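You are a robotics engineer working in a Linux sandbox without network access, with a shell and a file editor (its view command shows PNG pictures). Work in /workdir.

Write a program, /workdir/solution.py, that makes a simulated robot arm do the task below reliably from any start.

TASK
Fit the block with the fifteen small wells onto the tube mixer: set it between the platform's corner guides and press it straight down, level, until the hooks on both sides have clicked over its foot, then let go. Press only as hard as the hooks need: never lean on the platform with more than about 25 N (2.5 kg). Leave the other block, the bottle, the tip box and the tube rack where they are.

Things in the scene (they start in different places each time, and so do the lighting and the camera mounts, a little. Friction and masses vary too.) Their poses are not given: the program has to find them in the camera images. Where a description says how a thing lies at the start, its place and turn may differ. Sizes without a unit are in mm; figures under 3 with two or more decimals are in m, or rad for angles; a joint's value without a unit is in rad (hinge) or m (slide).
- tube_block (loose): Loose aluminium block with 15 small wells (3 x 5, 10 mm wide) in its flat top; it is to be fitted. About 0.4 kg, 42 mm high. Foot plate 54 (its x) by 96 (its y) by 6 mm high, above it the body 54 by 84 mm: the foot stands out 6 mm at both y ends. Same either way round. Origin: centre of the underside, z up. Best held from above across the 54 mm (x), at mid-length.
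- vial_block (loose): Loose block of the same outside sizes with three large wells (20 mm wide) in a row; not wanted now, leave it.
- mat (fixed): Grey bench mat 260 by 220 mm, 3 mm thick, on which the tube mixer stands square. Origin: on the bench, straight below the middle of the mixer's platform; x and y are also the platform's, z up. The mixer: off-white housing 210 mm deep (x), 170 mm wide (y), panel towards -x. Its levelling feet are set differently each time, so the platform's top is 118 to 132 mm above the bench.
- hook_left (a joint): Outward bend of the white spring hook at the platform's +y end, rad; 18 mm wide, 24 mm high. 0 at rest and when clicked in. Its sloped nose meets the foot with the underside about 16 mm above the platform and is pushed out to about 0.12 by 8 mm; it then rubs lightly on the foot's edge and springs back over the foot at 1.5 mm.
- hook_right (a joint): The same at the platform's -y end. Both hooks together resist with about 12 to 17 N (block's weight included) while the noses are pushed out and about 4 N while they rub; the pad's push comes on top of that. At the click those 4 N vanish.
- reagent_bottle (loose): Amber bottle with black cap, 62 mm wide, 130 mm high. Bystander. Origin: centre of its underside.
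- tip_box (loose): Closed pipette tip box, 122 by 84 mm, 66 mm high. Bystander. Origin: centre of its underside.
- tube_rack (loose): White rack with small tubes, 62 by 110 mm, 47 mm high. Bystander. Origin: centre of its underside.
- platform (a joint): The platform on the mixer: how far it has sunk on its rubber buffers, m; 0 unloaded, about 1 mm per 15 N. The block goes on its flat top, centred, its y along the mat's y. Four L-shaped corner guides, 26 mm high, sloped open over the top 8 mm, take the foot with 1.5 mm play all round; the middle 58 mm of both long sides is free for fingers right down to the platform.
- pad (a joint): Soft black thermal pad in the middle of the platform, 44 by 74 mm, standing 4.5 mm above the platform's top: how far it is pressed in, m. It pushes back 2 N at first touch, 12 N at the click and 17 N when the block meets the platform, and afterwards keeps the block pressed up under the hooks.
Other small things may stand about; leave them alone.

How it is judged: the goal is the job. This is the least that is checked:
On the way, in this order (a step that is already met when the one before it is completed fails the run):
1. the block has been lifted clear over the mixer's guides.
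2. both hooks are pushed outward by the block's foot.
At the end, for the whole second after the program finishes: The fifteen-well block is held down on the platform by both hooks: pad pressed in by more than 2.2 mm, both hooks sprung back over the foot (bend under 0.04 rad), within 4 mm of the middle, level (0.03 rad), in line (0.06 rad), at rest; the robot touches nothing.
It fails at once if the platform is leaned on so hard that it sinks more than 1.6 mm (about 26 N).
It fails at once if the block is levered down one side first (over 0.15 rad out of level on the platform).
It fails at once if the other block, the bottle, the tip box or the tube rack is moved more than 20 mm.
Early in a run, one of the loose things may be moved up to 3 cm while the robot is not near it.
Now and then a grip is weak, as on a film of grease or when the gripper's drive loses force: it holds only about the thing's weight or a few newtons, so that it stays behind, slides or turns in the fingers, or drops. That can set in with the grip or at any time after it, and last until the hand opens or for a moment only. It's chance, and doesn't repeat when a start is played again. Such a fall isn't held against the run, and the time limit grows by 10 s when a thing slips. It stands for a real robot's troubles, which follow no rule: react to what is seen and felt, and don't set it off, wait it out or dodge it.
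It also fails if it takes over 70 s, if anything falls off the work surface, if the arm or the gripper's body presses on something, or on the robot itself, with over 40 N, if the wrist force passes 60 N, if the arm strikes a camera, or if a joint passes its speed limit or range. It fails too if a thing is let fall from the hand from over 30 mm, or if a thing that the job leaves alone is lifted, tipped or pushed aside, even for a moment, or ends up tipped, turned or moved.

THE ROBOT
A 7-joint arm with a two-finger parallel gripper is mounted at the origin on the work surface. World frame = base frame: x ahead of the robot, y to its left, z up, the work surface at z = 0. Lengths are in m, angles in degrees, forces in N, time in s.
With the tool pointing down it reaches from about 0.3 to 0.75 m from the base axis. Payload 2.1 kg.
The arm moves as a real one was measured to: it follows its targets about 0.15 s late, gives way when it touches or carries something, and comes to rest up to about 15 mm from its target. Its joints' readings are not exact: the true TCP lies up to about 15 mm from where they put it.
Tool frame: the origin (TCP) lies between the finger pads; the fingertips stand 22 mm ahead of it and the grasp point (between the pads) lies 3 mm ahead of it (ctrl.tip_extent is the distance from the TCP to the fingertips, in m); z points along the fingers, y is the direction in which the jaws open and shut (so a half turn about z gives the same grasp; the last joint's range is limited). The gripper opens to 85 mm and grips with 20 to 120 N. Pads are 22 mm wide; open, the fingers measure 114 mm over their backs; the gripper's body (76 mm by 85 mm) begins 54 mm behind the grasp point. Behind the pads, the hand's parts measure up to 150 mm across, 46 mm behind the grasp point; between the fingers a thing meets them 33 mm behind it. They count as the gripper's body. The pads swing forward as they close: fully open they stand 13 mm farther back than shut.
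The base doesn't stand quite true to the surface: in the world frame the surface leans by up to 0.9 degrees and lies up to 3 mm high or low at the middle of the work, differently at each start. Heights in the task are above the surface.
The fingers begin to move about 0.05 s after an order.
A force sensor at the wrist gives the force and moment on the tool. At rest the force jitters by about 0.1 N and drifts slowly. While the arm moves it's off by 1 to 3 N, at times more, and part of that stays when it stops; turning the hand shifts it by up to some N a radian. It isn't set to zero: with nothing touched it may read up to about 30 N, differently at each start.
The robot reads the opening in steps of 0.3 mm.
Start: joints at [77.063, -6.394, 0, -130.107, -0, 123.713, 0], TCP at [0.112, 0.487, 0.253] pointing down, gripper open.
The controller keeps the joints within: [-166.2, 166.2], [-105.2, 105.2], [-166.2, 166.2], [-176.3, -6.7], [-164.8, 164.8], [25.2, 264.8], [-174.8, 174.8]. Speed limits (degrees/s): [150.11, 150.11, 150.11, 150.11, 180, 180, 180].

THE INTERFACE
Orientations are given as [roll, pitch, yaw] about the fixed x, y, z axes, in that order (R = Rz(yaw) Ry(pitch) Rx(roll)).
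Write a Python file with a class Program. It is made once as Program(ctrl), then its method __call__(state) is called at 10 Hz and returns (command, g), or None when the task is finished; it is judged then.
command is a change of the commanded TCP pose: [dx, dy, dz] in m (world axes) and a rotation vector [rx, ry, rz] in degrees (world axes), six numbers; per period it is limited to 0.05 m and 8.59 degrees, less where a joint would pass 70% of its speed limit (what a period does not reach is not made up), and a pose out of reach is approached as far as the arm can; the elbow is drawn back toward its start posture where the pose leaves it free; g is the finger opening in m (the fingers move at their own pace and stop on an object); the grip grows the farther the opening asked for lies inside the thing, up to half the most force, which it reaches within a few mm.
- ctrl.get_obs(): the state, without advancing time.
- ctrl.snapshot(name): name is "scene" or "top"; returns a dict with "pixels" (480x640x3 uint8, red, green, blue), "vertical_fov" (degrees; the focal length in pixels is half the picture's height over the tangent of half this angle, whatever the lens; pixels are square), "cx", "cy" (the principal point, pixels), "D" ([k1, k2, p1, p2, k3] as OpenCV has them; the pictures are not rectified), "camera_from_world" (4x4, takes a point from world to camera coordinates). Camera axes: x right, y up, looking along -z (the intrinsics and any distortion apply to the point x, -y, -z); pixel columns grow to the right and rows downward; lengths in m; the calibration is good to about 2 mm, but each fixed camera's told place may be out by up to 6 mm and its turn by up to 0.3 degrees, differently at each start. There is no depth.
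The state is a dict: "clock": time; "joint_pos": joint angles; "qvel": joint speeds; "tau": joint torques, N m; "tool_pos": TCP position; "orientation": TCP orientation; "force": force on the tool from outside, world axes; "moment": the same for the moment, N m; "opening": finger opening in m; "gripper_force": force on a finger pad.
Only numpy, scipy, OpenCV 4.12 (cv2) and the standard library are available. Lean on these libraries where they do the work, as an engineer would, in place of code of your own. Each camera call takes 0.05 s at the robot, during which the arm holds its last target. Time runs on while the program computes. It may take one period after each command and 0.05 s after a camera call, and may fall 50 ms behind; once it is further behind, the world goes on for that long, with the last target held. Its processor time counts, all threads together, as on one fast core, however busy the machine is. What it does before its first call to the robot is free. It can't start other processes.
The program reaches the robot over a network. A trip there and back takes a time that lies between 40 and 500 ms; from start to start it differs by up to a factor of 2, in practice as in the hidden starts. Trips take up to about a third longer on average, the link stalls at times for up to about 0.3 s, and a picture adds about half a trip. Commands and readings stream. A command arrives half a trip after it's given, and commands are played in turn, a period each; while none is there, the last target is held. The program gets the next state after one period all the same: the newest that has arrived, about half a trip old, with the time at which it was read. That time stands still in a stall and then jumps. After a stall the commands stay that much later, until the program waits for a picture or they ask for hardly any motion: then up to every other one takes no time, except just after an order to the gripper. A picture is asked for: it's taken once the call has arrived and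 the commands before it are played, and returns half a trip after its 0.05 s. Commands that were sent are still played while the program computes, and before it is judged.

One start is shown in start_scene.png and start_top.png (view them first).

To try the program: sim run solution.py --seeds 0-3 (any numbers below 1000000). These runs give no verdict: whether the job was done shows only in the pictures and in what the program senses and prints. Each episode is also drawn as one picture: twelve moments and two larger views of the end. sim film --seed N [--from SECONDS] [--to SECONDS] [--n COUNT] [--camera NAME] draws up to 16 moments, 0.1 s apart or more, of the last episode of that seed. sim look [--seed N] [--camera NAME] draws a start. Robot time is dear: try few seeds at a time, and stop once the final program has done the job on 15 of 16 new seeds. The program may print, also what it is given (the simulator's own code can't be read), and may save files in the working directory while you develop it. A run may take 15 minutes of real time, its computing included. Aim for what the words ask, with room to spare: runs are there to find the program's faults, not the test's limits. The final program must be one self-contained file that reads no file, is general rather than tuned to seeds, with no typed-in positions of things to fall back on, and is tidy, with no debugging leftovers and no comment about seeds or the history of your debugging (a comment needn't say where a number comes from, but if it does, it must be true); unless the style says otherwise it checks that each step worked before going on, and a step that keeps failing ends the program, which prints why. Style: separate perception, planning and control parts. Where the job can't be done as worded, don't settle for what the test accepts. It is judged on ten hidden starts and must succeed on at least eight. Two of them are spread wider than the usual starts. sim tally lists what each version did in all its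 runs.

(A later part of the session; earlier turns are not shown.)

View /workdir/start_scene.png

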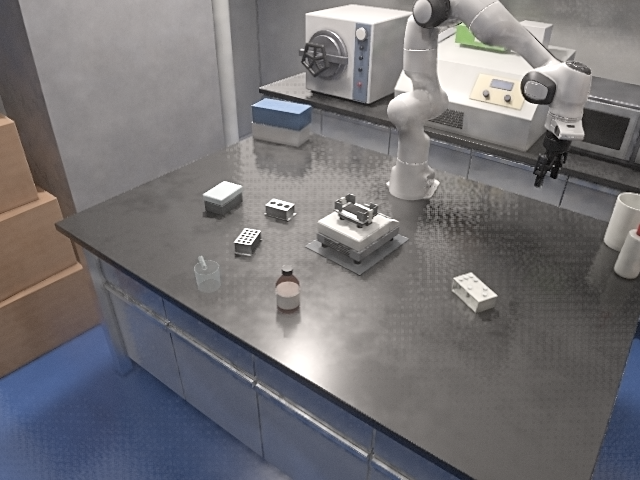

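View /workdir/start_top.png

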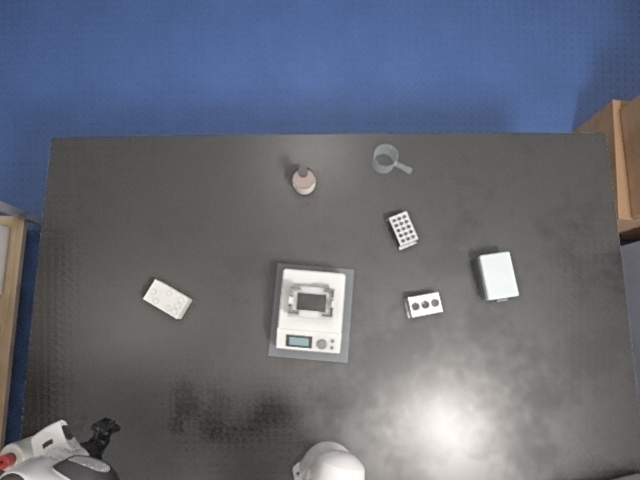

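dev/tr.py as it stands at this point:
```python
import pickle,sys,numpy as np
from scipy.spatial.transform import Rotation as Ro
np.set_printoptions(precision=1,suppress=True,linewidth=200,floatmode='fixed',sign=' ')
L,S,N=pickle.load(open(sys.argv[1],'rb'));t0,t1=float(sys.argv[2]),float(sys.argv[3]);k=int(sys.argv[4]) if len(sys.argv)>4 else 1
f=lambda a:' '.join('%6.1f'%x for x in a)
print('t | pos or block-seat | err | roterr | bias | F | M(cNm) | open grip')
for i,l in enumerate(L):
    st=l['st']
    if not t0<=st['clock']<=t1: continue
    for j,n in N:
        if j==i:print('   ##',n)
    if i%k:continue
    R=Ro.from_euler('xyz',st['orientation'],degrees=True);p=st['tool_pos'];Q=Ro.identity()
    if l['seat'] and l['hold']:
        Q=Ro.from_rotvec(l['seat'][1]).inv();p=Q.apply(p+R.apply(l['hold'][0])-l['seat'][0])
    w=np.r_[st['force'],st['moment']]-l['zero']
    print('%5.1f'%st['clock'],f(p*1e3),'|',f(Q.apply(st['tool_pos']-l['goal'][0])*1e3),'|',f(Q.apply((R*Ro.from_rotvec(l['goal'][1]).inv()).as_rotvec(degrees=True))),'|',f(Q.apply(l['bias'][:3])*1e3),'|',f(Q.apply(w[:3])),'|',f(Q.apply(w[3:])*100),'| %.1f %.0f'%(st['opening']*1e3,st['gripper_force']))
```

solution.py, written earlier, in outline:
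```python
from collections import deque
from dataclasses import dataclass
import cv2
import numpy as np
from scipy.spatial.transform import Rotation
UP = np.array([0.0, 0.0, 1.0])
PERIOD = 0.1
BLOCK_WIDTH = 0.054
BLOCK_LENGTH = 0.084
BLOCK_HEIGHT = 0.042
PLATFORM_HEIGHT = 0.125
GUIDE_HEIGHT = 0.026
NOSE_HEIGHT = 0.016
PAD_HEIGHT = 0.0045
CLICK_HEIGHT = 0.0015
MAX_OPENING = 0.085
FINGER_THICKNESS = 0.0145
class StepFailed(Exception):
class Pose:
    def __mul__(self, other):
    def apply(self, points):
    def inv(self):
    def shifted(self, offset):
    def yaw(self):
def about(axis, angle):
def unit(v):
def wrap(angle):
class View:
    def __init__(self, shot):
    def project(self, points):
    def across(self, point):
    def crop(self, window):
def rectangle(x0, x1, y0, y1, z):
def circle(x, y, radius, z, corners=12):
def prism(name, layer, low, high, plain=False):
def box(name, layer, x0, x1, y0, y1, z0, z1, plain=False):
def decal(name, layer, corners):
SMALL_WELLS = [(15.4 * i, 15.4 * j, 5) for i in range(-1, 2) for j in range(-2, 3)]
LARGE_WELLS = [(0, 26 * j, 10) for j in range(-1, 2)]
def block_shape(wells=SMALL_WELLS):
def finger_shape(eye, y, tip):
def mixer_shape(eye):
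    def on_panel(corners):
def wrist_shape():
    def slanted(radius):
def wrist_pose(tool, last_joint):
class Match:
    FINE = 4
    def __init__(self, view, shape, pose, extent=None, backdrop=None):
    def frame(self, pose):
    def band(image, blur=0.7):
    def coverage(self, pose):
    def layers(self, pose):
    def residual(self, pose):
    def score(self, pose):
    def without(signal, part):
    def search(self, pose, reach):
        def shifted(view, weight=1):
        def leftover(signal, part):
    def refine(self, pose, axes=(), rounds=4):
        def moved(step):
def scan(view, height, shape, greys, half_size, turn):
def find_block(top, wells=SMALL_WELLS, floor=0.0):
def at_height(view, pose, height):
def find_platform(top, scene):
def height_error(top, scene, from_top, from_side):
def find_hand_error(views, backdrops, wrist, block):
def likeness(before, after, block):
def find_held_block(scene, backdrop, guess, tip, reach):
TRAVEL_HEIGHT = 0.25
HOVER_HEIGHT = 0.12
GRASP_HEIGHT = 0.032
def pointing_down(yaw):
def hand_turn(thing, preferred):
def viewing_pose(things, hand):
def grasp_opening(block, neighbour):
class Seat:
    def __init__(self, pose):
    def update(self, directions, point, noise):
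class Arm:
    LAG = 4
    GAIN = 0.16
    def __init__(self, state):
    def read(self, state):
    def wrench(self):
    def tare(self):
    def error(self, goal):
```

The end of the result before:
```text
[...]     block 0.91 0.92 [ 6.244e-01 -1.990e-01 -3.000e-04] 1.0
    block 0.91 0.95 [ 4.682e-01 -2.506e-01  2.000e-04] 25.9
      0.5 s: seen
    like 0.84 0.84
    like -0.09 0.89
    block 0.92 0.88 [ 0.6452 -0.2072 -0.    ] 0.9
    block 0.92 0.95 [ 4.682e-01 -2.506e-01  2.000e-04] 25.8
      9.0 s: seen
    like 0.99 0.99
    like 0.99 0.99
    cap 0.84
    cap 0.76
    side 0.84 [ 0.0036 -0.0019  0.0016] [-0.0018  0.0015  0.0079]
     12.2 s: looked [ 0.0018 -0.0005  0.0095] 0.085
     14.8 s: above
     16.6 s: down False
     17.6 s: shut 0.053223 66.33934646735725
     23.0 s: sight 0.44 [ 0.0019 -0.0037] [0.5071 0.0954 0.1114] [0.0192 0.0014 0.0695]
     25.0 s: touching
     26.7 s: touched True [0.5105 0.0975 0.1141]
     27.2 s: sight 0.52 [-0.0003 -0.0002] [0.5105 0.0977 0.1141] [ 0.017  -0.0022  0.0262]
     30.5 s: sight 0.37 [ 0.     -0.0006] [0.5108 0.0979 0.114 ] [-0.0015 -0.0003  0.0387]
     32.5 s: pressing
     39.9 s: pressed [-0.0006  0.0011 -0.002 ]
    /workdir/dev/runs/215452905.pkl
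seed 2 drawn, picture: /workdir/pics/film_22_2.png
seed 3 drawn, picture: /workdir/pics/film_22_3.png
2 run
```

```bash
cd /workdir/dev; python3 tr.py runs/215451766.pkl 22.5 43 2;python3 tr.py runs/215452905.pkl 33 44 2
```

View /workdir/pics/film_22_2.png

```text
t | pos or block-seat | err | roterr | bias | F | M(cNm) | open grip
 22.6   16.5   -3.6   45.1 |   -1.8   -3.3    0.1 |   -0.4   -0.6    0.3 |    7.8   -4.6    3.8 |    0.3   -0.1   -3.3 |   -9.7    5.2   -1.6 | 53.2 68
 22.8   16.6   -3.5   45.1 |   -1.8   -3.2    0.1 |   -0.4   -0.6    0.3 |    8.4   -3.6    3.8 |    0.3    0.0   -3.2 |   -9.9    4.1   -1.1 | 53.2 68
 23.0   16.4   -3.1   45.1 |   -1.9   -2.9    0.1 |   -0.3   -0.6    0.2 |    9.0   -2.6    3.7 |    0.1    0.3   -3.2 |  -10.6    3.3   -1.4 | 53.2 68
 23.2   16.0   -2.6   45.1 |   -2.2   -2.5    0.1 |   -0.1   -0.5    0.1 |    9.7   -1.8    3.7 |    0.4    0.4   -3.1 |  -10.4    3.6   -1.1 | 53.2 68
   ## touching
 23.4   15.7   -2.2   45.0 |   -2.5   -2.2    1.2 |    0.0   -0.4    0.0 |   10.4   -1.1    3.7 |    0.0    0.1   -0.1 |   -1.3   -0.4   -0.2 | 53.2 68
 23.6   16.0   -1.5   45.2 |   -2.2   -1.6    3.8 |    0.1   -0.3   -0.0 |   11.2   -0.5    3.7 |   -0.0   -0.1    0.0 |   -0.7    0.5    0.1 | 53.2 68
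 23.8   16.8   -0.7   44.4 |   -1.4   -0.8    5.4 |    0.2   -0.2   -0.0 |   11.7   -0.2    3.7 |   -0.1   -0.4    0.3 |    0.0   -0.4   -1.0 | 53.2 68
 24.0   17.1   -0.3   41.4 |   -0.9   -0.4    4.8 |    0.1   -0.0   -0.0 |   12.0   -0.1    3.7 |   -0.2   -0.0   -0.3 |   -0.9   -0.6   -0.1 | 53.2 68
 24.2   17.6    0.0   38.9 |   -0.3    0.0    4.7 |    0.0    0.1   -0.0 |   12.2   -0.0    3.7 |    0.4    0.0    0.3 |    0.1   -2.2    0.2 | 53.2 68
 24.4   17.9    0.2   36.9 |   -0.0    0.2    5.1 |   -0.0    0.1   -0.0 |   12.2   -0.1    3.7 |    0.1   -0.2   -0.2 |    0.3   -2.6   -0.5 | 53.2 68
 24.6   18.3    0.5   34.5 |    0.4    0.5    5.1 |   -0.0    0.2   -0.0 |   12.1   -0.2    3.7 |    0.2    0.0   -0.2 |   -0.0   -1.8    0.1 | 53.2 68
 24.8   18.7    0.7   32.3 |    0.8    0.7    5.3 |   -0.0    0.2    0.0 |   11.9   -0.4    3.7 |   -0.0    0.1   -0.2 |    0.3   -1.8   -1.7 | 53.2 68
 25.0   19.1    0.9   30.0 |    1.2    1.0    5.4 |   -0.1    0.2    0.0 |   11.5   -0.7    3.7 |    0.1    0.3   -0.2 |    0.9   -2.1   -0.5 | 53.2 68
 25.2   19.5    1.2   27.7 |    1.6    1.2    5.5 |   -0.1    0.2    0.0 |   11.1   -1.1    3.7 |    0.0    0.2   -0.3 |    0.3   -1.6   -0.4 | 53.2 68
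 25.4   20.0    1.5   27.0 |    2.1    1.5    7.2 |   -0.0    0.1    0.0 |   10.4   -1.5    3.7 |   -0.3   -0.2    1.0 |    0.8    4.2   -0.2 | 53.2 68
   ## touched True [0.5146 0.1949 0.1178]
 25.6   19.2    0.7   25.9 |    0.1    0.1   -0.1 |    0.0   -0.0   -0.0 |   10.4   -1.5    3.7 |   -0.6   -0.4    2.8 |   -4.6   10.8   -1.0 | 53.2 68
   ## sight 0.45 [ 0.0008 -0.0003] [0.5151 0.1946 0.1178] [0.0192 0.0011 0.0261]
 26.2   19.2    1.1   26.1 |    0.9    0.8   -6.0 |    0.0   -0.1    0.0 |   10.4   -1.5    3.7 |    0.0   -0.0    0.9 |   -1.8   -1.1   -0.7 | 53.2 68
 26.4   19.3    1.1   26.1 |    1.2    1.1  -11.9 |    0.0   -0.1    0.0 |   10.4   -1.5    3.7 |    0.0   -0.1    0.4 |   -3.1    0.7   -0.0 | 53.2 68
 26.6   21.3    2.3   28.4 |    6.7    2.2   -9.6 |    0.2   -0.3    0.0 |   10.4   -1.5    3.7 |    0.1   -0.6   -0.9 |   -0.2    0.5   -1.1 | 53.2 68
 26.8   23.5    3.7   32.6 |   16.0    3.3   -5.4 |    0.5   -0.7   -0.0 |   10.4   -1.5    3.7 |    0.1   -0.2   -0.0 |   -1.2    1.5   -2.2 | 53.2 68
 26.9   23.5    4.3   33.8 |   22.0    4.0   -4.2 |    0.5   -0.8    0.0 |   10.4   -1.5    3.7 |   -0.1   -0.3   -0.4 |   -2.9    0.1   -0.7 | 53.2 68
 27.2   20.6    7.0   33.8 |   20.2    6.7   -4.2 |    0.6   -0.8    0.3 |   10.4   -1.5    3.7 |    0.8    0.3   -0.2 |   -0.4   -2.2   -1.1 | 53.2 68
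 27.4   12.8    7.1   33.5 |   12.5    6.8   -4.5 |    0.4   -0.5    0.7 |   10.4   -1.5    3.7 |   -0.6    0.7   -0.5 |   -0.8    2.7   -0.1 | 53.2 68
 27.6    8.4    6.0   34.5 |    8.2    5.8   -3.5 |    0.4   -0.4    0.9 |    8.2   -3.3    4.9 |   -0.2   -0.1   -0.2 |   -1.2    2.9   -0.8 | 53.2 68
 27.7    8.0    5.4   34.9 |    7.7    5.2   -3.1 |    0.4   -0.5    0.8 |    6.0   -4.9    5.9 |    0.2    0.4   -0.1 |   -1.7    0.7   -0.3 | 53.2 68
 28.0    7.7    4.9   34.8 |    7.4    4.7   -3.2 |    0.4   -0.4    0.8 |    3.7   -6.4    6.9 |    0.4    0.4   -0.2 |   -0.6   -1.1   -0.2 | 53.2 68
 28.1    6.6    4.0   35.5 |    6.3    3.7   -2.5 |    0.4   -0.4    0.8 |    1.6   -7.7    7.8 |    0.3   -0.1   -0.3 |   -1.0    0.6   -0.1 | 53.2 68
 28.4    4.6    2.5   36.8 |    4.3    2.3   -1.2 |    0.4   -0.5    0.7 |    0.1   -8.5    8.3 |    0.2   -0.0    0.1 |   -1.7    0.6    0.2 | 53.2 68
 28.6    2.6    1.3   37.7 |    2.4    1.1   -0.3 |    0.4   -0.5    0.7 |   -0.8   -8.9    8.4 |    0.4   -0.0   -0.4 |   -1.7    1.2    0.6 | 53.2 68
 28.8    1.2    0.5   38.3 |    0.9    0.3    0.3 |    0.4   -0.5    0.7 |   -1.3   -9.1    8.4 |    0.3    0.1   -0.1 |   -1.8    1.5   -0.0 | 53.2 68
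   ## sight 0.33 [-0.0005 -0.0006] [0.5153 0.195  0.1177] [-0.0012 -0.001   0.0384]
 29.0    0.2   -0.4   38.7 |   -0.0   -0.3    0.9 |    0.4   -0.4    0.7 |   -1.1   -9.0    8.2 |    0.2    0.1   -0.3 |   -1.0    0.7    0.4 | 53.2 68
 29.8   -1.3   -1.1   38.4 |   -1.4   -1.1    2.0 |    0.2   -0.2    0.3 |   -0.7   -8.7    8.1 |   -0.1    0.1   -0.3 |   -0.3    0.4   -1.0 | 53.2 68
 30.0   -1.4   -1.1   38.3 |   -1.5   -1.2    2.3 |    0.2   -0.1    0.2 |   -0.4   -8.6    8.1 |   -0.0   -0.2   -0.2 |   -0.7   -0.6   -0.1 | 53.2 68
 30.2   -1.7   -0.9   38.3 |   -1.8   -1.1    2.3 |    0.2   -0.1    0.1 |   -0.4   -8.6    8.1 |    0.0    0.3   -0.3 |   -0.6   -0.2   -0.9 | 53.2 68
 30.4   -1.8   -0.9   38.3 |   -1.9   -1.0    2.3 |    0.2   -0.1    0.1 |    0.1   -8.3    7.4 |    0.1    0.1   -0.3 |    0.1   -0.4   -0.9 | 53.2 68
 30.6   -1.7   -1.0   38.3 |   -1.8   -1.1    2.3 |    0.2   -0.1    0.1 |    0.7   -7.9    6.6 |    0.2    0.0   -0.2 |   -0.7   -0.6   -0.7 | 53.2 68
 30.6   -1.7   -1.0   38.3 |   -1.8   -1.1    2.3 |    0.2   -0.1    0.1 |    1.3   -7.6    5.9 |   -0.1    0.0   -0.3 |   -0.5   -0.7   -0.2 | 53.2 68
 31.0   -1.8   -1.0   38.2 |   -1.9   -1.1    2.2 |    0.2   -0.1    0.0 |    1.9   -7.2    5.2 |    0.1   -0.0   -0.2 |   -1.2   -1.3   -0.9 | 53.2 68
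 31.2   -1.8   -1.1   38.2 |   -1.9   -1.2    2.2 |    0.2   -0.1    0.0 |    2.5   -6.8    4.5 |    0.2   -0.0   -0.3 |   -0.3   -0.5   -0.4 | 53.2 68
   ## pressing
 31.4   -1.9   -1.1   38.2 |   -1.9   -1.2    4.2 |    0.1   -0.1   -0.0 |    3.1   -6.5    4.5 |    0.0    0.1    0.2 |   -0.4   -0.0   -0.7 | 53.2 68
 31.6   -2.0   -1.2   37.6 |   -2.1   -1.2    5.6 |    0.1   -0.1   -0.0 |    3.7   -6.1    4.5 |   -0.1    0.0   -0.1 |    0.1   -0.0   -0.5 | 53.2 68
 31.8   -2.3   -1.4   36.5 |   -2.3   -1.4    6.5 |    0.0    0.0   -0.0 |    4.5   -5.6    4.5 |    0.1    0.0    0.0 |   -0.2   -0.7   -0.9 | 53.2 68
 32.0   -2.7   -1.7   35.0 |   -2.6   -1.6    7.0 |   -0.0    0.2   -0.1 |    5.3   -5.1    4.5 |   -0.2    0.3   -0.2 |    1.3   -1.0   -0.2 | 53.2 68
 32.2   -3.4   -2.1   32.5 |   -3.2   -2.0    6.5 |   -0.2    0.4   -0.1 |    6.2   -4.5    4.5 |   -0.2    0.5   -0.1 |    1.0   -2.2   -0.7 | 53.2 68
 32.4   -3.9   -2.5   30.5 |   -3.6   -2.3    6.5 |   -0.3    0.6   -0.1 |    7.4   -3.8    4.5 |   -0.2    0.4    0.2 |    2.0   -2.4   -0.3 | 53.2 68
 32.6   -4.4   -2.8   28.8 |   -4.0   -2.6    6.8 |   -0.4    0.7   -0.1 |    8.6   -3.0    4.5 |   -0.2    0.0    0.1 |    2.6   -3.4   -1.0 | 53.2 68
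 32.8   -4.9   -3.2   26.8 |   -4.3   -2.8    6.8 |   -0.5    0.9   -0.1 |   10.0   -2.1    4.5 |    0.1    0.0    0.2 |    1.6   -5.3    0.0 | 53.2 68
 33.0   -4.8   -3.1   25.2 |   -4.2   -2.7    7.2 |   -0.6    1.0   -0.1 |   11.3   -1.2    4.5 |   -0.5    0.3    0.1 |    3.1   -5.5    0.6 | 53.2 68
 33.2   -4.0   -2.6   24.2 |   -3.4   -2.3    8.2 |   -0.6    1.0   -0.1 |   12.5   -0.4    4.5 |   -0.1    0.0    0.3 |    3.1   -4.8   -0.3 | 53.2 68
 33.4   -2.5   -1.6   21.7 |   -2.0   -1.3    7.7 |   -0.5    0.8   -0.1 |   13.3    0.1    4.5 |   -0.2    0.1    0.1 |    1.7   -8.0   -0.4 | 53.2 68
 33.5   -1.2   -0.6   19.7 |   -0.9   -0.4    7.7 |   -0.3    0.6   -0.1 |   13.7    0.3    4.5 |   -0.6    0.1    0.2 |    2.2   -3.8   -0.4 | 53.2 68
 33.8    0.6    0.9   17.7 |    0.8    0.9    7.7 |   -0.1    0.4   -0.0 |   13.5    0.1    4.5 |   -0.3   -0.1    0.3 |    0.6   -3.2    0.1 | 53.2 68
 34.0    1.9    1.1   16.2 |    2.0    1.2    8.2 |   -0.0    0.2   -0.1 |   13.0   -0.4    4.5 |   -0.1   -1.3    0.5 |  -20.6    3.1    2.2 | 53.2 68
 34.2    2.2    1.2   14.9 |    2.3    1.3    8.9 |   -0.0    0.2   -0.1 |   12.1   -0.9    4.5 |   -1.2   -1.7    1.6 |  -39.8   31.7    7.3 | 53.2 68
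 34.4    2.1    1.0   13.7 |    2.4    1.2    9.7 |   -0.1    0.2   -0.1 |   11.2   -1.5    4.5 |   -1.6   -2.1    2.4 |  -50.2   39.4    9.0 | 53.2 68
 34.6    2.1    0.9   12.6 |    2.4    1.1   10.6 |   -0.0    0.2   -0.1 |   10.2   -2.1    4.5 |   -1.7   -1.9    3.5 |  -49.2   41.0    9.6 | 53.2 68
 34.8    2.1    0.9   11.5 |    2.3    1.2   11.5 |    0.1    0.0   -0.1 |    9.3   -2.7    4.5 |   -1.5   -2.5    5.1 |  -48.3   41.3    8.6 | 53.2 68
 35.0    2.0    1.0   10.5 |    2.3    1.3   12.5 |    0.2   -0.1   -0.1 |    8.3   -3.4    4.5 |   -1.8   -2.1    6.7 |  -49.5   42.9   10.4 | 53.2 69
 35.2    2.0    1.0    9.6 |    2.3    1.5   13.6 |    0.3   -0.2   -0.1 |    7.3   -4.2    4.5 |   -1.7   -2.2    8.2 |  -50.2   44.7   10.7 | 53.2 69
 35.4    2.0    1.1    8.8 |    2.3    1.6   14.8 |    0.3   -0.3   -0.1 |    6.4   -4.9    4.5 |   -1.7   -2.1   10.5 |  -49.1   48.1   11.6 | 53.2 69
 35.6    1.9    1.0    8.1 |    2.2    1.6   16.1 |    0.4   -0.4   -0.1 |    5.6   -5.7    4.5 |   -0.2   -2.2    8.2 |  -39.1    4.4    9.6 | 53.2 69
 35.8    0.3    0.4    2.4 |    0.5    0.9   12.4 |    0.5   -0.5   -0.1 |    5.5   -6.0    4.5 |   -0.2   -1.3    8.2 |  -61.1   11.1    5.4 | 53.2 69
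 36.0    0.2    0.3    2.4 |    0.5    0.9   14.4 |    0.5   -0.5   -0.1 |    5.4   -6.2    4.5 |    0.2   -0.4    8.2 |  -34.2   -6.6    5.8 | 53.2 69
 36.2    0.2    0.3    2.2 |    0.4    0.8   16.2 |    0.5   -0.5   -0.1 |    5.2   -6.5    4.5 |    0.7    0.3    8.9 |  -18.1  -23.7    6.3 | 53.2 69
 36.4    0.2   -0.0    0.4 |    0.3    0.5   16.4 |    0.5   -0.6   -0.1 |    5.3   -6.6    4.5 |   -0.3    1.4   10.9 |   24.6   11.6    7.1 | 53.2 69
 36.5    0.1    0.0    0.4 |    0.3    0.5   18.4 |    0.5   -0.6   -0.1 |    5.2   -6.8    4.5 |   -0.0   -0.6   11.4 |  -32.9   -8.6    4.6 | 53.2 69
 36.8    0.1   -0.0    0.3 |    0.2    0.5   20.3 |    0.5   -0.6   -0.1 |    5.1   -7.0    4.5 |    0.3   -0.1   11.6 |  -23.0  -13.5    5.2 | 53.2 69
 37.0    0.0   -0.1    0.1 |    0.2    0.4   21.8 |    0.5   -0.5   -0.1 |    5.2   -7.1    4.5 |    1.1    0.5   13.1 |   -4.1  -35.8    5.3 | 53.2 69
 37.2   -0.0   -0.1   -0.3 |    0.0    0.4   22.9 |    0.4   -0.5   -0.1 |    5.4   -7.2    4.5 |    1.8    0.9   14.1 |    9.2  -52.5    6.7 | 53.2 69
 37.4   -0.1   -0.2   -0.9 |   -0.1    0.3   23.5 |    0.4   -0.5   -0.1 |    5.7   -7.2    4.5 |    1.8    1.5   15.6 |   11.6  -55.6    6.0 | 53.2 70
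 37.5   -0.1   -0.2   -1.2 |   -0.2    0.3   24.0 |    0.4   -0.5   -0.1 |    6.0   -7.2    4.5 |    1.6    1.1   16.6 |   14.0  -54.1    5.6 | 53.2 70
 37.6   -0.1   -0.2   -1.4 |   -0.3    0.3   24.6 |    0.4   -0.5   -0.1 |    6.3   -7.2    4.5 |    1.7    0.9   17.0 |   11.4  -48.8    5.9 | 53.2 70
 38.0   -0.1   -0.1   -1.7 |   -0.3    0.3   24.3 |    0.4   -0.5   -0.1 |    6.4   -7.3    4.5 |   -0.3    0.0   20.1 |  -24.6    0.4    1.8 | 53.2 70
 38.2   -0.0   -0.1   -1.8 |   -0.2    0.4   23.9 |    0.4   -0.4   -0.1 |    6.3   -7.5    4.5 |   -1.3   -0.7   21.2 |  -39.8   26.8    2.9 | 53.2 70
 38.4    0.0   -0.1   -1.9 |   -0.0    0.4   23.4 |    0.4   -0.4   -0.1 |    6.0   -7.7    4.5 |   -2.3   -1.1   22.3 |  -55.2   49.6    1.2 | 53.2 70
 38.6    0.0   -0.1   -1.9 |    0.1    0.5   22.8 |    0.4   -0.4   -0.1 |    5.6   -8.0    4.5 |   -2.7   -1.4   22.6 |  -63.7   62.0    1.0 | 53.2 70
   ## pressed [ 0.     -0.     -0.0019]
 38.8    0.0   -0.0   -1.9 |    0.3    0.5   20.5 |    0.4   -0.4   -0.1 |    5.3   -8.1    4.5 |   -2.9   -1.5   22.6 |  -68.4   67.7    0.1 | 53.2 70
 39.0    0.0   -0.1   -1.9 |    0.3    0.5   16.5 |    0.4   -0.4   -0.1 |    5.3   -8.1    4.5 |   -2.5   -1.5   21.8 |  -62.1   54.3    1.4 | 53.2 71
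 39.2    0.0   -0.1   -1.8 |    0.3    0.5   12.6 |    0.3   -0.3   -0.1 |    5.3   -8.1    4.5 |   -2.3   -1.5   21.2 |  -57.5   40.5    0.4 | 53.2 70
 39.4    0.0   -0.1   -1.5 |    0.4    0.5    8.9 |    0.3   -0.3   -0.1 |    5.3   -8.1    4.5 |   -1.5   -1.3   18.5 |  -41.1   23.6    2.2 | 53.2 70
 39.6    0.1   -0.2   -1.0 |    0.4    0.5    5.5 |    0.2   -0.2   -0.1 |    5.3   -8.1    4.5 |   -1.4   -1.3   15.5 |  -31.3   15.8    1.8 | 53.2 70
 39.8    0.1   -0.2   -0.1 |    0.5    0.5    3.1 |    0.1   -0.1   -0.1 |    5.3   -8.1    4.5 |   -1.0   -1.0   13.2 |  -27.0    9.1    2.9 | 53.2 70
 40.0    0.2   -0.2    0.6 |    0.6    0.5    1.0 |    0.1   -0.0   -0.1 |    5.3   -8.1    4.5 |   -0.7   -0.6    9.7 |  -13.3  -12.7    2.3 | 53.2 69
 40.2    0.2   -0.2    0.9 |    0.7    0.5   -0.6 |    0.0    0.0   -0.1 |    5.3   -8.1    4.5 |    0.1   -0.4    6.2 |   -0.4  -31.9    2.5 | 53.2 69
 40.4    0.2   -0.2    1.2 |    0.7    0.5   -1.7 |    0.0    0.1   -0.1 |    5.3   -8.1    4.5 |    0.7   -0.0    3.3 |   11.1  -47.5    1.3 | 53.2 69
 40.6    0.2   -0.2    1.5 |    0.8    0.5   -2.4 |   -0.0    0.1   -0.1 |    5.3   -8.1    4.5 |    1.1    0.3    0.8 |   22.2  -67.3    3.3 | 53.2 68
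 40.8    0.3   -0.2    1.5 |    0.8    0.6   -2.7 |   -0.0    0.1   -0.1 |    5.3   -8.1    4.5 |    1.4    0.6   -1.2 |   29.2  -78.7    3.1 | 53.2 68
 41.0    0.3   -0.2    1.6 |    0.8    0.6   -2.8 |   -0.0    0.1   -0.1 |    5.3   -8.1    4.5 |    1.8    0.9   -2.5 |   34.5  -87.3    3.2 | 53.2 68
 41.2    0.3   -0.2    1.6 |    0.8    0.6   -2.7 |   -0.0    0.1   -0.1 |    5.3   -8.1    4.5 |    1.9    0.9   -3.5 |   37.7  -92.4    3.1 | 53.2 68
 41.4    0.3   -0.3    1.6 |    0.9    0.6   -2.6 |   -0.0    0.2   -0.1 |    5.3   -8.1    4.5 |    1.8    0.9   -3.8 |   38.9  -93.2    4.0 | 53.2 68
 41.6    0.3   -0.3    1.6 |    0.9    0.6   -2.5 |   -0.1    0.2   -0.1 |    5.3   -8.1    4.5 |    2.0    0.9   -3.7 |   38.9  -92.2    3.9 | 53.2 68
 41.8    0.3   -0.3    1.6 |    0.8    0.6   -2.4 |   -0.1    0.2   -0.1 |    5.3   -8.1    4.5 |    1.8    0.8   -3.5 |   38.5  -91.3    3.1 | 53.2 68
 42.0    0.3   -0.3    1.6 |    0.9    0.6   -2.4 |   -0.1    0.2   -0.1 |    5.3   -8.1    4.5 |    1.9    0.8   -3.4 |   37.5  -90.4    3.4 | 53.2 68
 42.2   -0.2    0.0    4.0 |    0.6    1.0   -0.1 |   -0.3    0.5   -0.1 |    5.3   -8.1    4.5 |    0.2    0.4    3.6 |    3.3   -0.4    0.7 | 74.9 0
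 42.4   -0.1    0.1    4.9 |    0.7    1.1   -2.0 |   -0.4    0.6   -0.1 |    5.3   -8.1    4.5 |    0.1   -0.1    3.7 |    1.0    0.3   -0.4 | 74.9 0
 42.6   -0.2    0.0    4.9 |    0.6    1.0  -20.8 |   -0.4    0.7   -0.1 |    5.3   -8.1    4.5 |    0.2   -0.0    3.7 |    2.0   -0.1    0.5 | 74.9 0
 42.8    0.1    0.2    5.6 |    1.0    1.3  -48.4 |   -0.4    0.7   -0.1 |    5.3   -8.1    4.5 |   -0.5    0.0    2.7 |    1.4    1.4   -0.3 | 74.9 0
 43.0    2.2    1.6   18.9 |    3.0    2.6  -63.6 |   -0.4    0.6   -0.1 |    5.3   -8.1    4.5 |    0.3   -0.7    2.7 |    1.0   -0.0   -0.3 | 74.9 0
t | pos or block-seat | err | roterr | bias | F | M(cNm) | open grip
 33.1   -3.2   -0.4   36.1 |   -3.1   -0.4    7.1 |   -0.0    0.3   -0.0 |    5.2   -7.4    6.6 |    0.1    0.1    0.2 |    0.9    0.5   -0.6 | 53.2 66
 33.3   -4.2   -0.6   33.4 |   -3.9   -0.5    6.4 |   -0.1    0.6   -0.0 |    6.4   -7.3    6.6 |   -0.0   -0.2    0.2 |    1.0   -1.5   -0.9 | 53.2 66
 33.5   -4.8   -0.6   31.6 |   -4.4   -0.6    6.6 |   -0.1    0.8   -0.0 |    7.7   -7.1    6.6 |   -0.4   -0.1    0.4 |    0.3   -1.8    0.7 | 53.2 66
 33.7   -5.1   -0.7   29.9 |   -4.6   -0.6    6.9 |   -0.1    1.0   -0.0 |    9.2   -6.9    6.6 |    0.0    0.5    0.1 |    0.7   -1.3    0.7 | 53.2 66
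 33.9   -4.0   -0.5   28.4 |   -3.6   -0.4    7.4 |   -0.1    0.8   -0.0 |   10.5   -6.7    6.6 |   -0.1    0.3    0.1 |   -0.1   -2.1    1.0 | 53.2 66
 34.1   -2.1   -0.2   26.2 |   -1.8   -0.1    7.2 |   -0.0    0.5   -0.0 |   11.2   -6.7    6.6 |    0.3   -0.2    0.0 |    1.1   -1.3    1.2 | 53.2 66
 34.3   -0.3    0.1   24.2 |   -0.2    0.1    7.2 |   -0.0    0.3   -0.0 |   11.3   -6.7    6.6 |    0.0    0.0   -0.0 |   -0.1   -0.2    0.7 | 53.2 66
 34.5    1.2    0.4   22.0 |    1.3    0.4    7.0 |    0.0    0.1   -0.0 |   11.0   -6.8    6.6 |   -0.1    0.2    0.2 |    0.3    0.9    0.1 | 53.2 66
 34.7    2.1    0.5   20.1 |    2.1    0.5    7.1 |    0.0    0.0   -0.0 |   10.4   -6.9    6.6 |   -0.1   -0.1    0.3 |   -0.1    5.7    0.8 | 53.2 66
 34.9    1.2    0.6   18.5 |    1.3    0.5    7.5 |    0.0    0.1   -0.0 |    9.9   -7.1    6.6 |   -0.5    0.0    1.0 |    2.8   20.1    2.7 | 53.2 66
 35.1    0.9    0.5   16.5 |    0.9    0.4    7.5 |    0.0    0.0   -0.0 |    9.6   -7.2    6.6 |   -0.4    0.0    0.4 |    2.8    4.6    1.8 | 53.2 66
 35.3    0.9    1.0   14.5 |    0.9    0.9    7.5 |    0.1   -0.0    0.0 |    9.4   -7.5    6.6 |   -0.4    0.6    0.9 |   16.6    3.8    1.4 | 53.2 66
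 35.5    0.9    1.1   13.4 |    0.9    1.0    8.4 |    0.1   -0.1    0.0 |    9.1   -7.8    6.6 |   -0.5    0.5    1.8 |   15.3    7.4    1.8 | 53.2 66
 35.7    0.9    1.1   12.6 |    0.8    1.0    9.6 |    0.1   -0.2    0.0 |    8.8   -8.1    6.6 |   -0.0    0.6    3.0 |   18.2    6.9    0.3 | 53.2 66
 35.9    0.9    1.0   11.7 |    0.8    1.0   10.7 |    0.1   -0.3    0.0 |    8.6   -8.4    6.6 |   -0.2    1.1    4.1 |   21.5   11.2    0.6 | 53.2 66
 36.1    0.9    1.0   11.1 |    0.8    0.9   12.1 |    0.1   -0.3    0.0 |    8.3   -8.6    6.6 |   -0.2    1.3    5.2 |   24.2   13.4    2.4 | 53.2 66
 36.3    0.9    1.0   10.3 |    0.7    0.8   13.3 |    0.1   -0.3    0.0 |    8.1   -8.7    6.6 |   -0.5    1.3    6.3 |   27.0   18.0    2.4 | 53.2 66
 36.5    0.9    1.0    9.7 |    0.7    0.8   14.7 |    0.1   -0.3    0.0 |    7.9   -8.9    6.6 |   -0.7    1.2    7.5 |   26.9   19.9    3.6 | 53.2 66
 36.7    0.9    1.0    9.1 |    0.7    0.8   16.1 |    0.1   -0.3    0.0 |    7.6   -9.1    6.6 |   -0.9    1.3    8.8 |   27.0   24.8    4.6 | 53.2 66
 36.9    0.8    1.0    8.4 |    0.7    0.7   17.4 |    0.1   -0.3    0.0 |    7.3   -9.2    6.6 |   -1.0    1.2   10.3 |   26.9   29.6    4.5 | 53.2 66
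 37.0    0.8    1.0    8.3 |    0.8    0.7   19.3 |    0.1   -0.3    0.0 |    7.0   -9.4    6.6 |   -0.9    1.2   10.4 |   26.7   30.9    4.7 | 53.2 66
 37.3   -0.2    1.0    1.6 |   -0.2    0.7   14.6 |    0.1   -0.1    0.0 |    6.9   -9.4    6.6 |   -1.4    1.5    9.7 |   42.4   32.9    0.5 | 53.2 66
 37.5   -0.3    1.0    0.4 |   -0.1    0.6   15.4 |    0.1   -0.0    0.0 |    6.8   -9.6    6.6 |   -1.6    1.1    7.8 |   49.2   23.6    0.1 | 53.2 66
 37.7   -0.3    1.0    0.3 |   -0.1    0.6   17.3 |    0.1   -0.0    0.0 |    6.8   -9.7    6.6 |   -1.2    1.1    8.7 |   52.0   15.7    1.9 | 53.2 66
 37.9   -0.3    1.0    0.1 |   -0.1    0.5   19.1 |    0.1   -0.1    0.0 |    6.6   -9.7    6.6 |   -1.7    1.2   10.6 |   51.8   25.9    0.3 | 53.2 66
 38.1   -0.3    1.0   -0.2 |   -0.0    0.5   20.8 |    0.1   -0.1    0.0 |    6.3   -9.8    6.6 |   -2.1    1.1   12.1 |   46.2   32.9    1.1 | 53.2 66
 38.3   -0.3    1.1   -0.5 |    0.1    0.5   22.0 |    0.1   -0.2    0.0 |    6.0   -9.9    6.6 |   -2.3    1.1   13.8 |   41.5   39.4    1.0 | 53.2 67
 38.5   -0.3    1.1   -1.1 |    0.2    0.5   22.7 |    0.1   -0.2    0.0 |    5.6  -10.1    6.6 |   -2.4    0.8   15.2 |   37.5   44.0    1.7 | 53.2 67
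 38.7   -0.4    1.1   -1.5 |    0.3    0.5   23.1 |    0.1   -0.3    0.0 |    5.2  -10.2    6.6 |   -2.6    0.8   16.8 |   40.1   48.3    0.8 | 53.6 67
 38.9   -0.4    1.1   -1.7 |    0.4    0.5   23.5 |    0.1   -0.3    0.0 |    4.7  -10.4    6.6 |   -3.0    0.6   18.2 |   40.1   52.6    3.0 | 53.6 67
 39.1   -0.4    1.1   -1.9 |    0.5    0.5   23.6 |    0.1   -0.3    0.0 |    4.1  -10.5    6.6 |   -2.8    0.9   19.4 |   43.6   43.2    3.8 | 53.6 67
 39.3   -0.4    1.1   -1.9 |    0.7    0.5   23.5 |    0.1   -0.3    0.0 |    3.5  -10.6    6.6 |   -2.8    0.9   20.0 |   43.4   42.7    2.9 | 53.6 67
 39.5   -0.5    1.1   -2.0 |    0.8    0.5   23.5 |    0.1   -0.3    0.0 |    2.9  -10.7    6.6 |   -2.3    0.8   20.3 |   44.6   32.0    2.4 | 53.6 67
 39.7   -0.5    1.1   -2.0 |    0.9    0.5   23.4 |    0.1   -0.3    0.0 |    2.4  -10.9    6.6 |   -2.2    0.8   20.3 |   45.6   24.7    2.4 | 53.6 67
   ## pressed [-0.0006  0.0011 -0.002 ]
 39.9   -0.5    1.1   -2.0 |    0.9    0.5   21.3 |    0.1   -0.3    0.0 |    2.1  -10.9    6.6 |   -1.9    0.8   20.2 |   44.7   18.8    1.5 | 53.6 67
 40.1   -0.5    1.1   -2.0 |    0.9    0.5   17.3 |    0.1   -0.3    0.0 |    2.1  -10.9    6.6 |   -1.7    0.8   20.5 |   44.5   14.2    1.3 | 53.6 67
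 40.3   -0.5    1.1   -2.0 |    0.9    0.5   13.3 |    0.1   -0.3    0.0 |    2.1  -10.9    6.6 |   -1.6    0.6   20.4 |   43.8   10.7    1.0 | 53.6 67
 40.5   -0.4    1.1   -1.8 |    1.0    0.5    9.5 |    0.1   -0.4    0.0 |    2.1  -10.9    6.6 |   -1.9    0.6   18.2 |   36.9   28.0    1.1 | 53.6 67
 40.7   -0.3    1.1   -1.4 |    1.1    0.5    6.0 |    0.1   -0.4    0.0 |    2.1  -10.9    6.6 |   -3.4    0.5   16.1 |   25.6   65.4    0.9 | 53.6 67
 40.9   -0.2    1.2   -0.7 |    1.2    0.5    3.2 |    0.2   -0.5    0.0 |    2.1  -10.9    6.6 |   -4.3    0.5   14.2 |   20.9   93.6    2.0 | 53.2 67
 41.1   -0.1    1.2    0.0 |    1.2    0.5    1.1 |    0.2   -0.6    0.0 |    2.1  -10.9    6.6 |   -3.5    0.2   10.7 |   26.8   79.0    1.8 | 53.2 67
 41.3   -0.1    1.1    0.4 |    1.2    0.5   -0.9 |    0.2   -0.6    0.0 |    2.1  -10.9    6.6 |   -2.8    0.3    7.8 |   33.9   56.0    3.2 | 53.2 67
 41.5   -0.1    1.1    0.7 |    1.2    0.5   -2.2 |    0.2   -0.6    0.0 |    2.1  -10.9    6.6 |   -2.0    0.4    4.7 |   36.1   29.6    2.1 | 53.2 66
 41.7   -0.1    1.1    0.9 |    1.2    0.5   -3.3 |    0.2   -0.6    0.0 |    2.1  -10.9    6.6 |   -1.5    0.6    3.0 |   38.4   15.7    3.1 | 53.2 66
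 41.9   -0.1    1.1    1.0 |    1.2    0.5   -4.1 |    0.2   -0.6    0.0 |    2.1  -10.9    6.6 |   -0.8    0.5    1.3 |   40.1    0.3    4.2 | 53.2 66
 42.1   -0.1    1.1    1.0 |    1.2    0.5   -4.8 |    0.2   -0.6    0.0 |    2.1  -10.9    6.6 |   -0.5    0.7    0.2 |   41.4   -7.6    3.0 | 53.2 66
 42.3   -0.0    1.1    1.1 |    1.3    0.5   -5.2 |    0.2   -0.6    0.0 |    2.1  -10.9    6.6 |   -0.3    0.7   -0.7 |   41.4  -15.5    4.4 | 53.2 66
 42.5   -0.0    1.1    1.1 |    1.3    0.5   -5.6 |    0.2   -0.6    0.0 |    2.1  -10.9    6.6 |   -0.1    0.7   -1.3 |   42.6  -21.1    4.1 | 53.2 66
 42.7   -0.0    1.1    1.1 |    1.3    0.5   -5.9 |    0.2   -0.6    0.0 |    2.1  -10.9    6.6 |    0.1    0.7   -1.7 |   41.9  -24.6    4.0 | 53.2 66
 42.9   -0.0    1.1    1.1 |    1.3    0.5   -5.9 |    0.2   -0.6    0.0 |    2.1  -10.9    6.6 |    0.1    0.7   -2.2 |   42.8  -28.0    3.8 | 53.2 66
 43.1   -0.0    1.1    1.1 |    1.3    0.5   -5.9 |    0.2   -0.6    0.0 |    2.1  -10.9    6.6 |    0.3    0.8   -2.6 |   44.8  -29.1    3.6 | 53.2 66
 43.3    0.6    0.6    4.4 |    1.9   -0.1   -2.7 |    0.2   -0.7   -0.0 |    2.1  -10.9    6.6 |    0.5    0.2    4.8 |   -0.5    4.4    0.3 | 69.8 0
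 43.5    0.5   -0.0   10.6 |    1.6   -0.7    1.2 |    0.2   -0.9   -0.1 |    2.1  -10.9    6.6 |   -0.1   -0.2    4.9 |   -0.9    6.1    0.8 | 74.9 0
 43.7    0.2   -0.1   10.5 |    1.4   -0.7  -14.8 |    0.2   -0.8   -0.1 |    2.1  -10.9    6.6 |   -0.2   -0.1    4.5 |   -1.3    7.0   -0.1 | 74.9 0
 43.9    0.2   -0.1   10.5 |    1.3   -0.7  -39.8 |    0.2   -0.8   -0.1 |    2.1  -10.9    6.6 |   -0.2   -0.0    4.7 |   -0.8    6.4   -0.2 | 74.9 0
```

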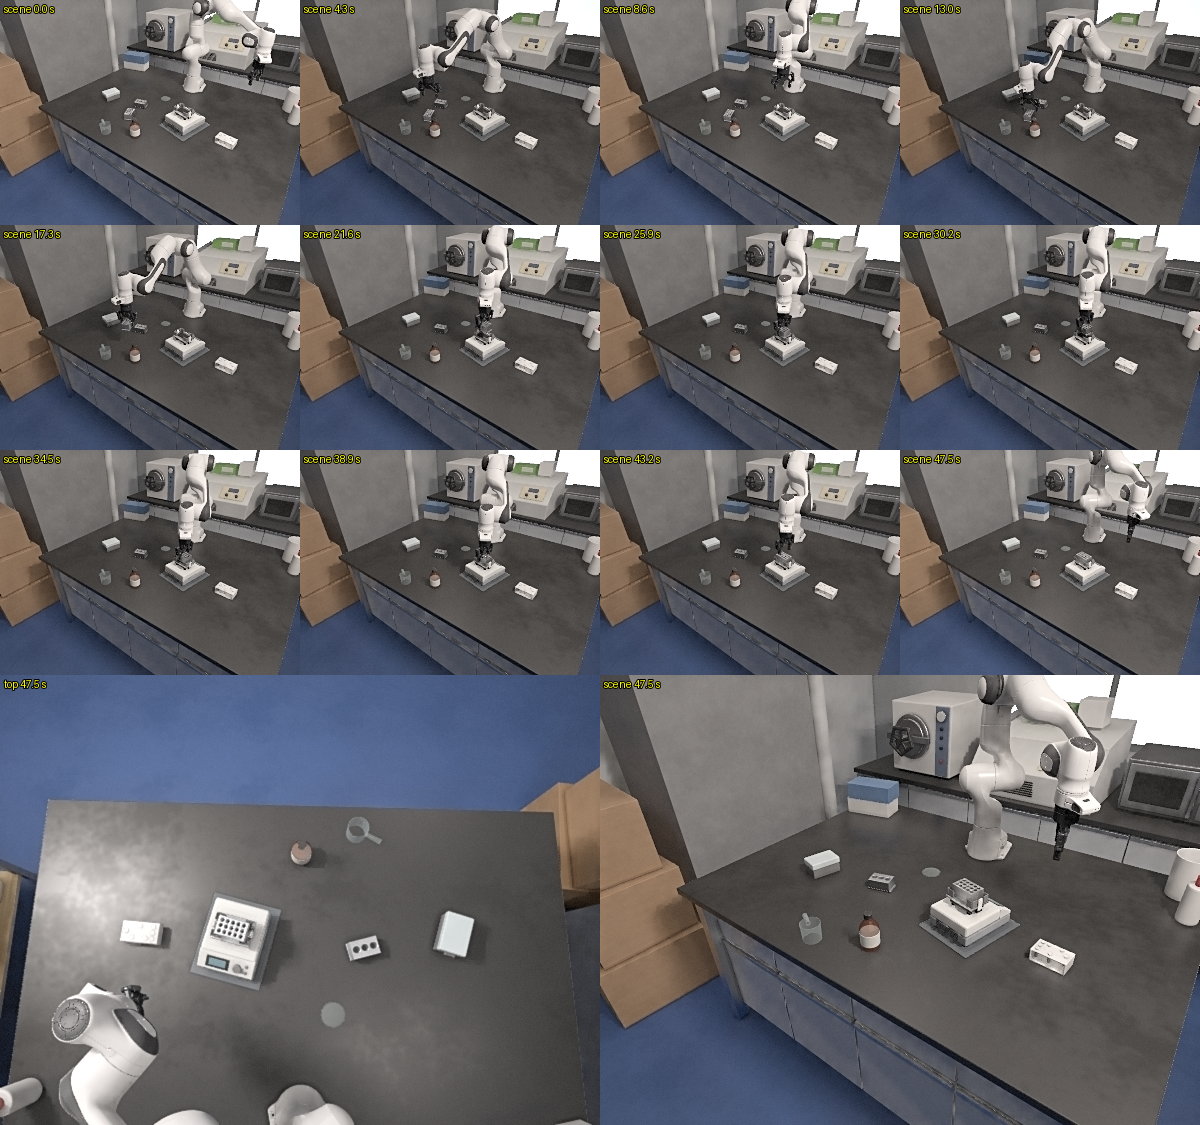

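```bash
cd /workdir/dev; cat > held.py <<'E'
import os;os.environ['OPENBLAS_NUM_THREADS']='1'
import sys,time,pickle,glob;sys.path.insert(0,'..')
from solution import *
import io,contextlib
R=[]
for f in sys.argv[1:]:
    L,S,N=pickle.load(open(f,'rb'));B={s[1]:View(s[2]) for s in S[:2]}
    with contextlib.redirect_stdout(io.StringIO()): pt,ps=find_platform(B['top'],B['scene'])
    for i,n,d,st in S:
        l=L[i]
        if n!='scene' or not l['hold'] or st['opening']>.06:continue
        mk=lambda a:Pose(a[0],Rotation.from_rotvec(a[1]));hold=mk(l['hold']);seat=mk(l['seat']);v=View(d)
        g=(Arm(st).pose*hold).shifted(ps.p-seat.p)
        ext=np.vstack([rectangle(-27,27,-48,48,z) for z in(0,42)])
        m=Match(v,lambda e:block_shape()+finger_shape(e,0,hold.p[2]*1e3-19),g,ext,B['scene']);p=m.refine(g,[[1,0,0]],8);print(round(m.score(p),2),(g.inv()*p).r.as_rotvec(degrees=True).round(1),(g.inv()*p).p.round(4))
        l=m.layers(p);A=m.band(l,.8);k=np.linalg.lstsq(A,m.target,rcond=None)[0];im=v.crop(m.window);y=l@k
        R.append(np.vstack([cv2.resize(x,(300,270),interpolation=cv2.INTER_CUBIC) for x in(im,y-y.mean()+im.mean())]))
R=R[:18];R+=[0*R[0]]*(-len(R)%6)
cv2.imwrite('a.png',np.clip(np.vstack([np.hstack(R[i:i+6]) for i in range(0,len(R),6)]),0,255).astype(np.uint8))
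E
python3 held.py runs/*.pkl; cd ..; sim film --seed 3 --from 0 --to 4.5 --n 16 --camera top
```

View /workdir/dev/a.png

```text
0.4 [ 1.6 -0.   0. ] [-0.0005  0.0012 -0.0007]
0.47 [ 1.3 -0.  -0. ] [-0.0005  0.001  -0.0005]
0.35 [ 2.2 -0.   0. ] [-0.0005  0.0011 -0.0005]
0.44 [-0.4 -0.   0. ] [ 0.0001 -0.0003  0.0001]
0.53 [-2.1 -0.   0. ] [ 0.0002 -0.0013  0.0007]
0.38 [-0. -0. -0.] [-0.     -0.0001  0.0001]
picture: /workdir/pics/part_0_3.png
```

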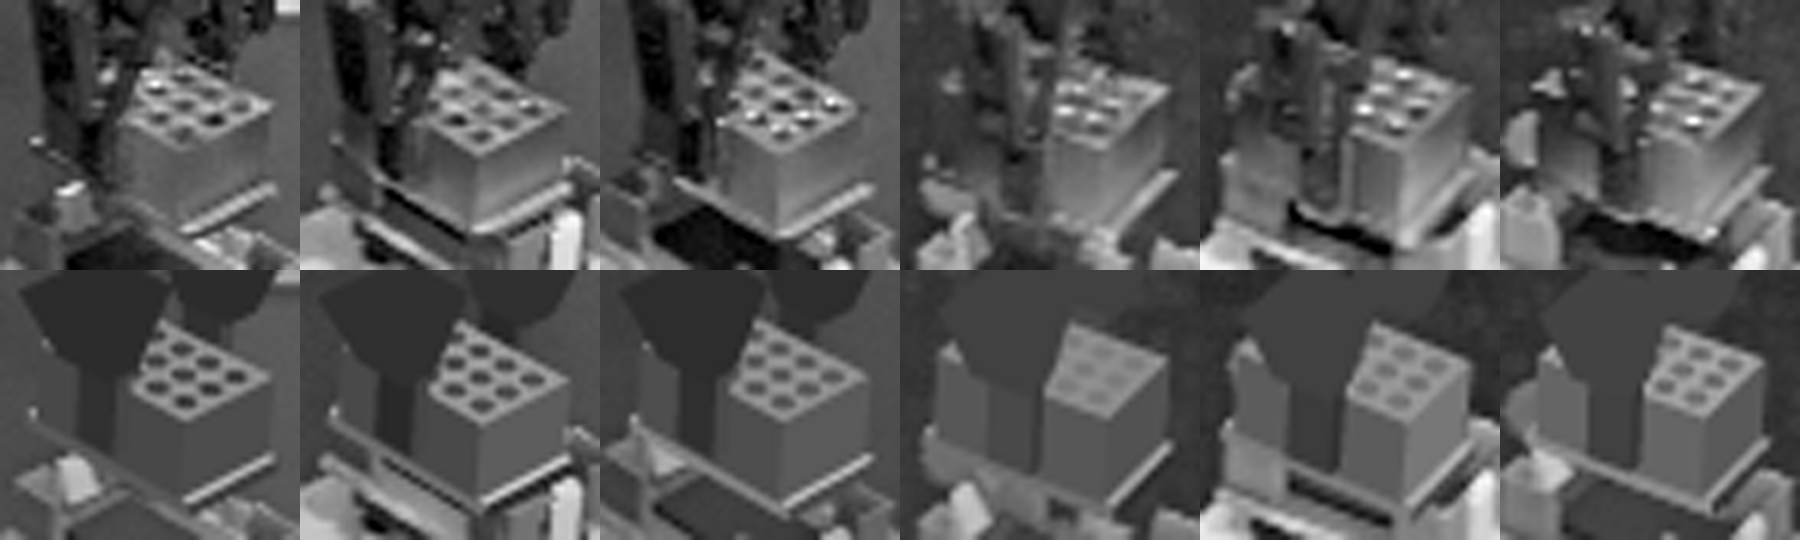

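View /workdir/pics/part_0_3.png

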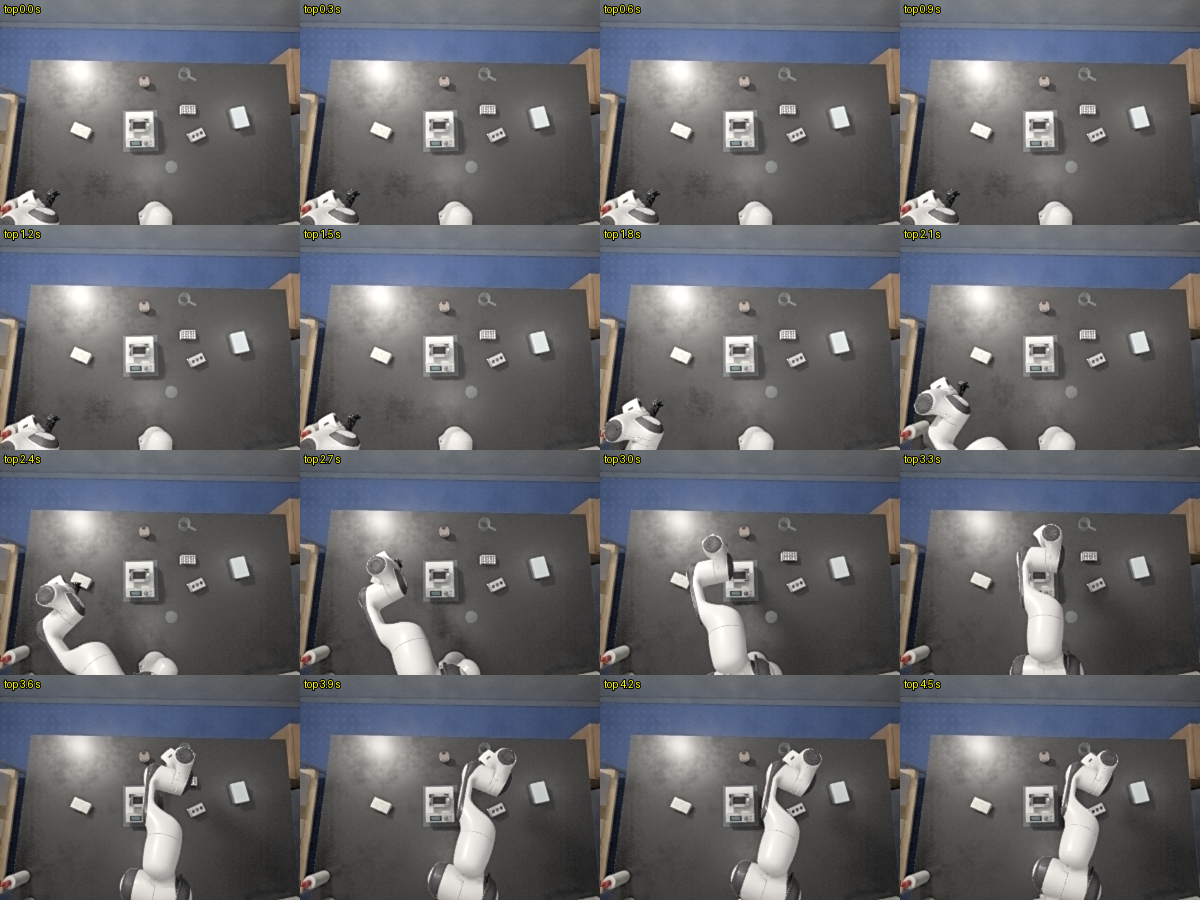

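```bash
cd /workdir; cat solution.py > dev/lever.py; cat >> dev/lever.py <<'E'
class Program(Program):
    def run(s):
        a=s.arm;a.jaws=0
        yield from a.move(Pose(np.array([.2,.45,.05]),a.goal.r),.2);yield from a.wait(.7);a.tare()
        yield from a.lower(0,.02,5);yield from a.wait(.6)
        F=[];g=a.goal
        for k in range(50):
            a.goal=g.shifted(np.array([np.sin(k/4),np.cos(k/4),0])*min(k*.001,.012));yield a.step();F.append(a.wrench)
        F=np.array(F);print(F[::5].round(2))
        for m,f in((3,1),(4,0)): print(np.linalg.lstsq(np.c_[F[:,f],F[:,2]],F[:,m],rcond=None)[0])
E
sim run dev/lever.py --seeds 4
```

```text
seed 4: ran (10.56 s)
  peaks (forces smoothed over 0.04 s; joint_speed as a share of its limit): {'wrist_N': 19.38, 'joint_speed': 0.21}
  printed:
    [[-6.900e-01 -3.260e+00  1.147e+01 -1.040e+00  3.100e-01  2.000e-02]
     [-5.600e-01 -3.460e+00  1.185e+01 -1.090e+00  2.600e-01  3.000e-02]
     [-3.870e+00 -2.270e+00  1.165e+01 -7.600e-01  1.200e+00  3.000e-02]
     [-5.600e+00  5.000e-02  1.595e+01 -1.400e-01  1.700e+00 -1.000e-02]
     [ 3.240e+00 -1.190e+00  1.470e+01 -5.000e-01 -8.000e-01  0.000e+00]
     [ 5.580e+00 -7.400e+00  1.284e+01 -2.200e+00 -1.490e+00  2.000e-02]
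     [-6.900e-01 -1.209e+01  1.464e+01 -3.490e+00  3.200e-01  4.000e-02]
     [-9.310e+00 -7.220e+00  1.466e+01 -2.170e+00  2.720e+00  3.000e-02]
     [-6.030e+00  7.000e-01  1.554e+01  2.000e-02  1.820e+00 -0.000e+00]
     [ 2.430e+00 -5.400e-01  1.437e+01 -3.400e-01 -5.600e-01  0.000e+00]]
    [ 0.27663512 -0.01052627]
    [-0.28319753  0.00768614]
seed 4 drawn, picture: /workdir/pics/film_23_4.png
1 run
```

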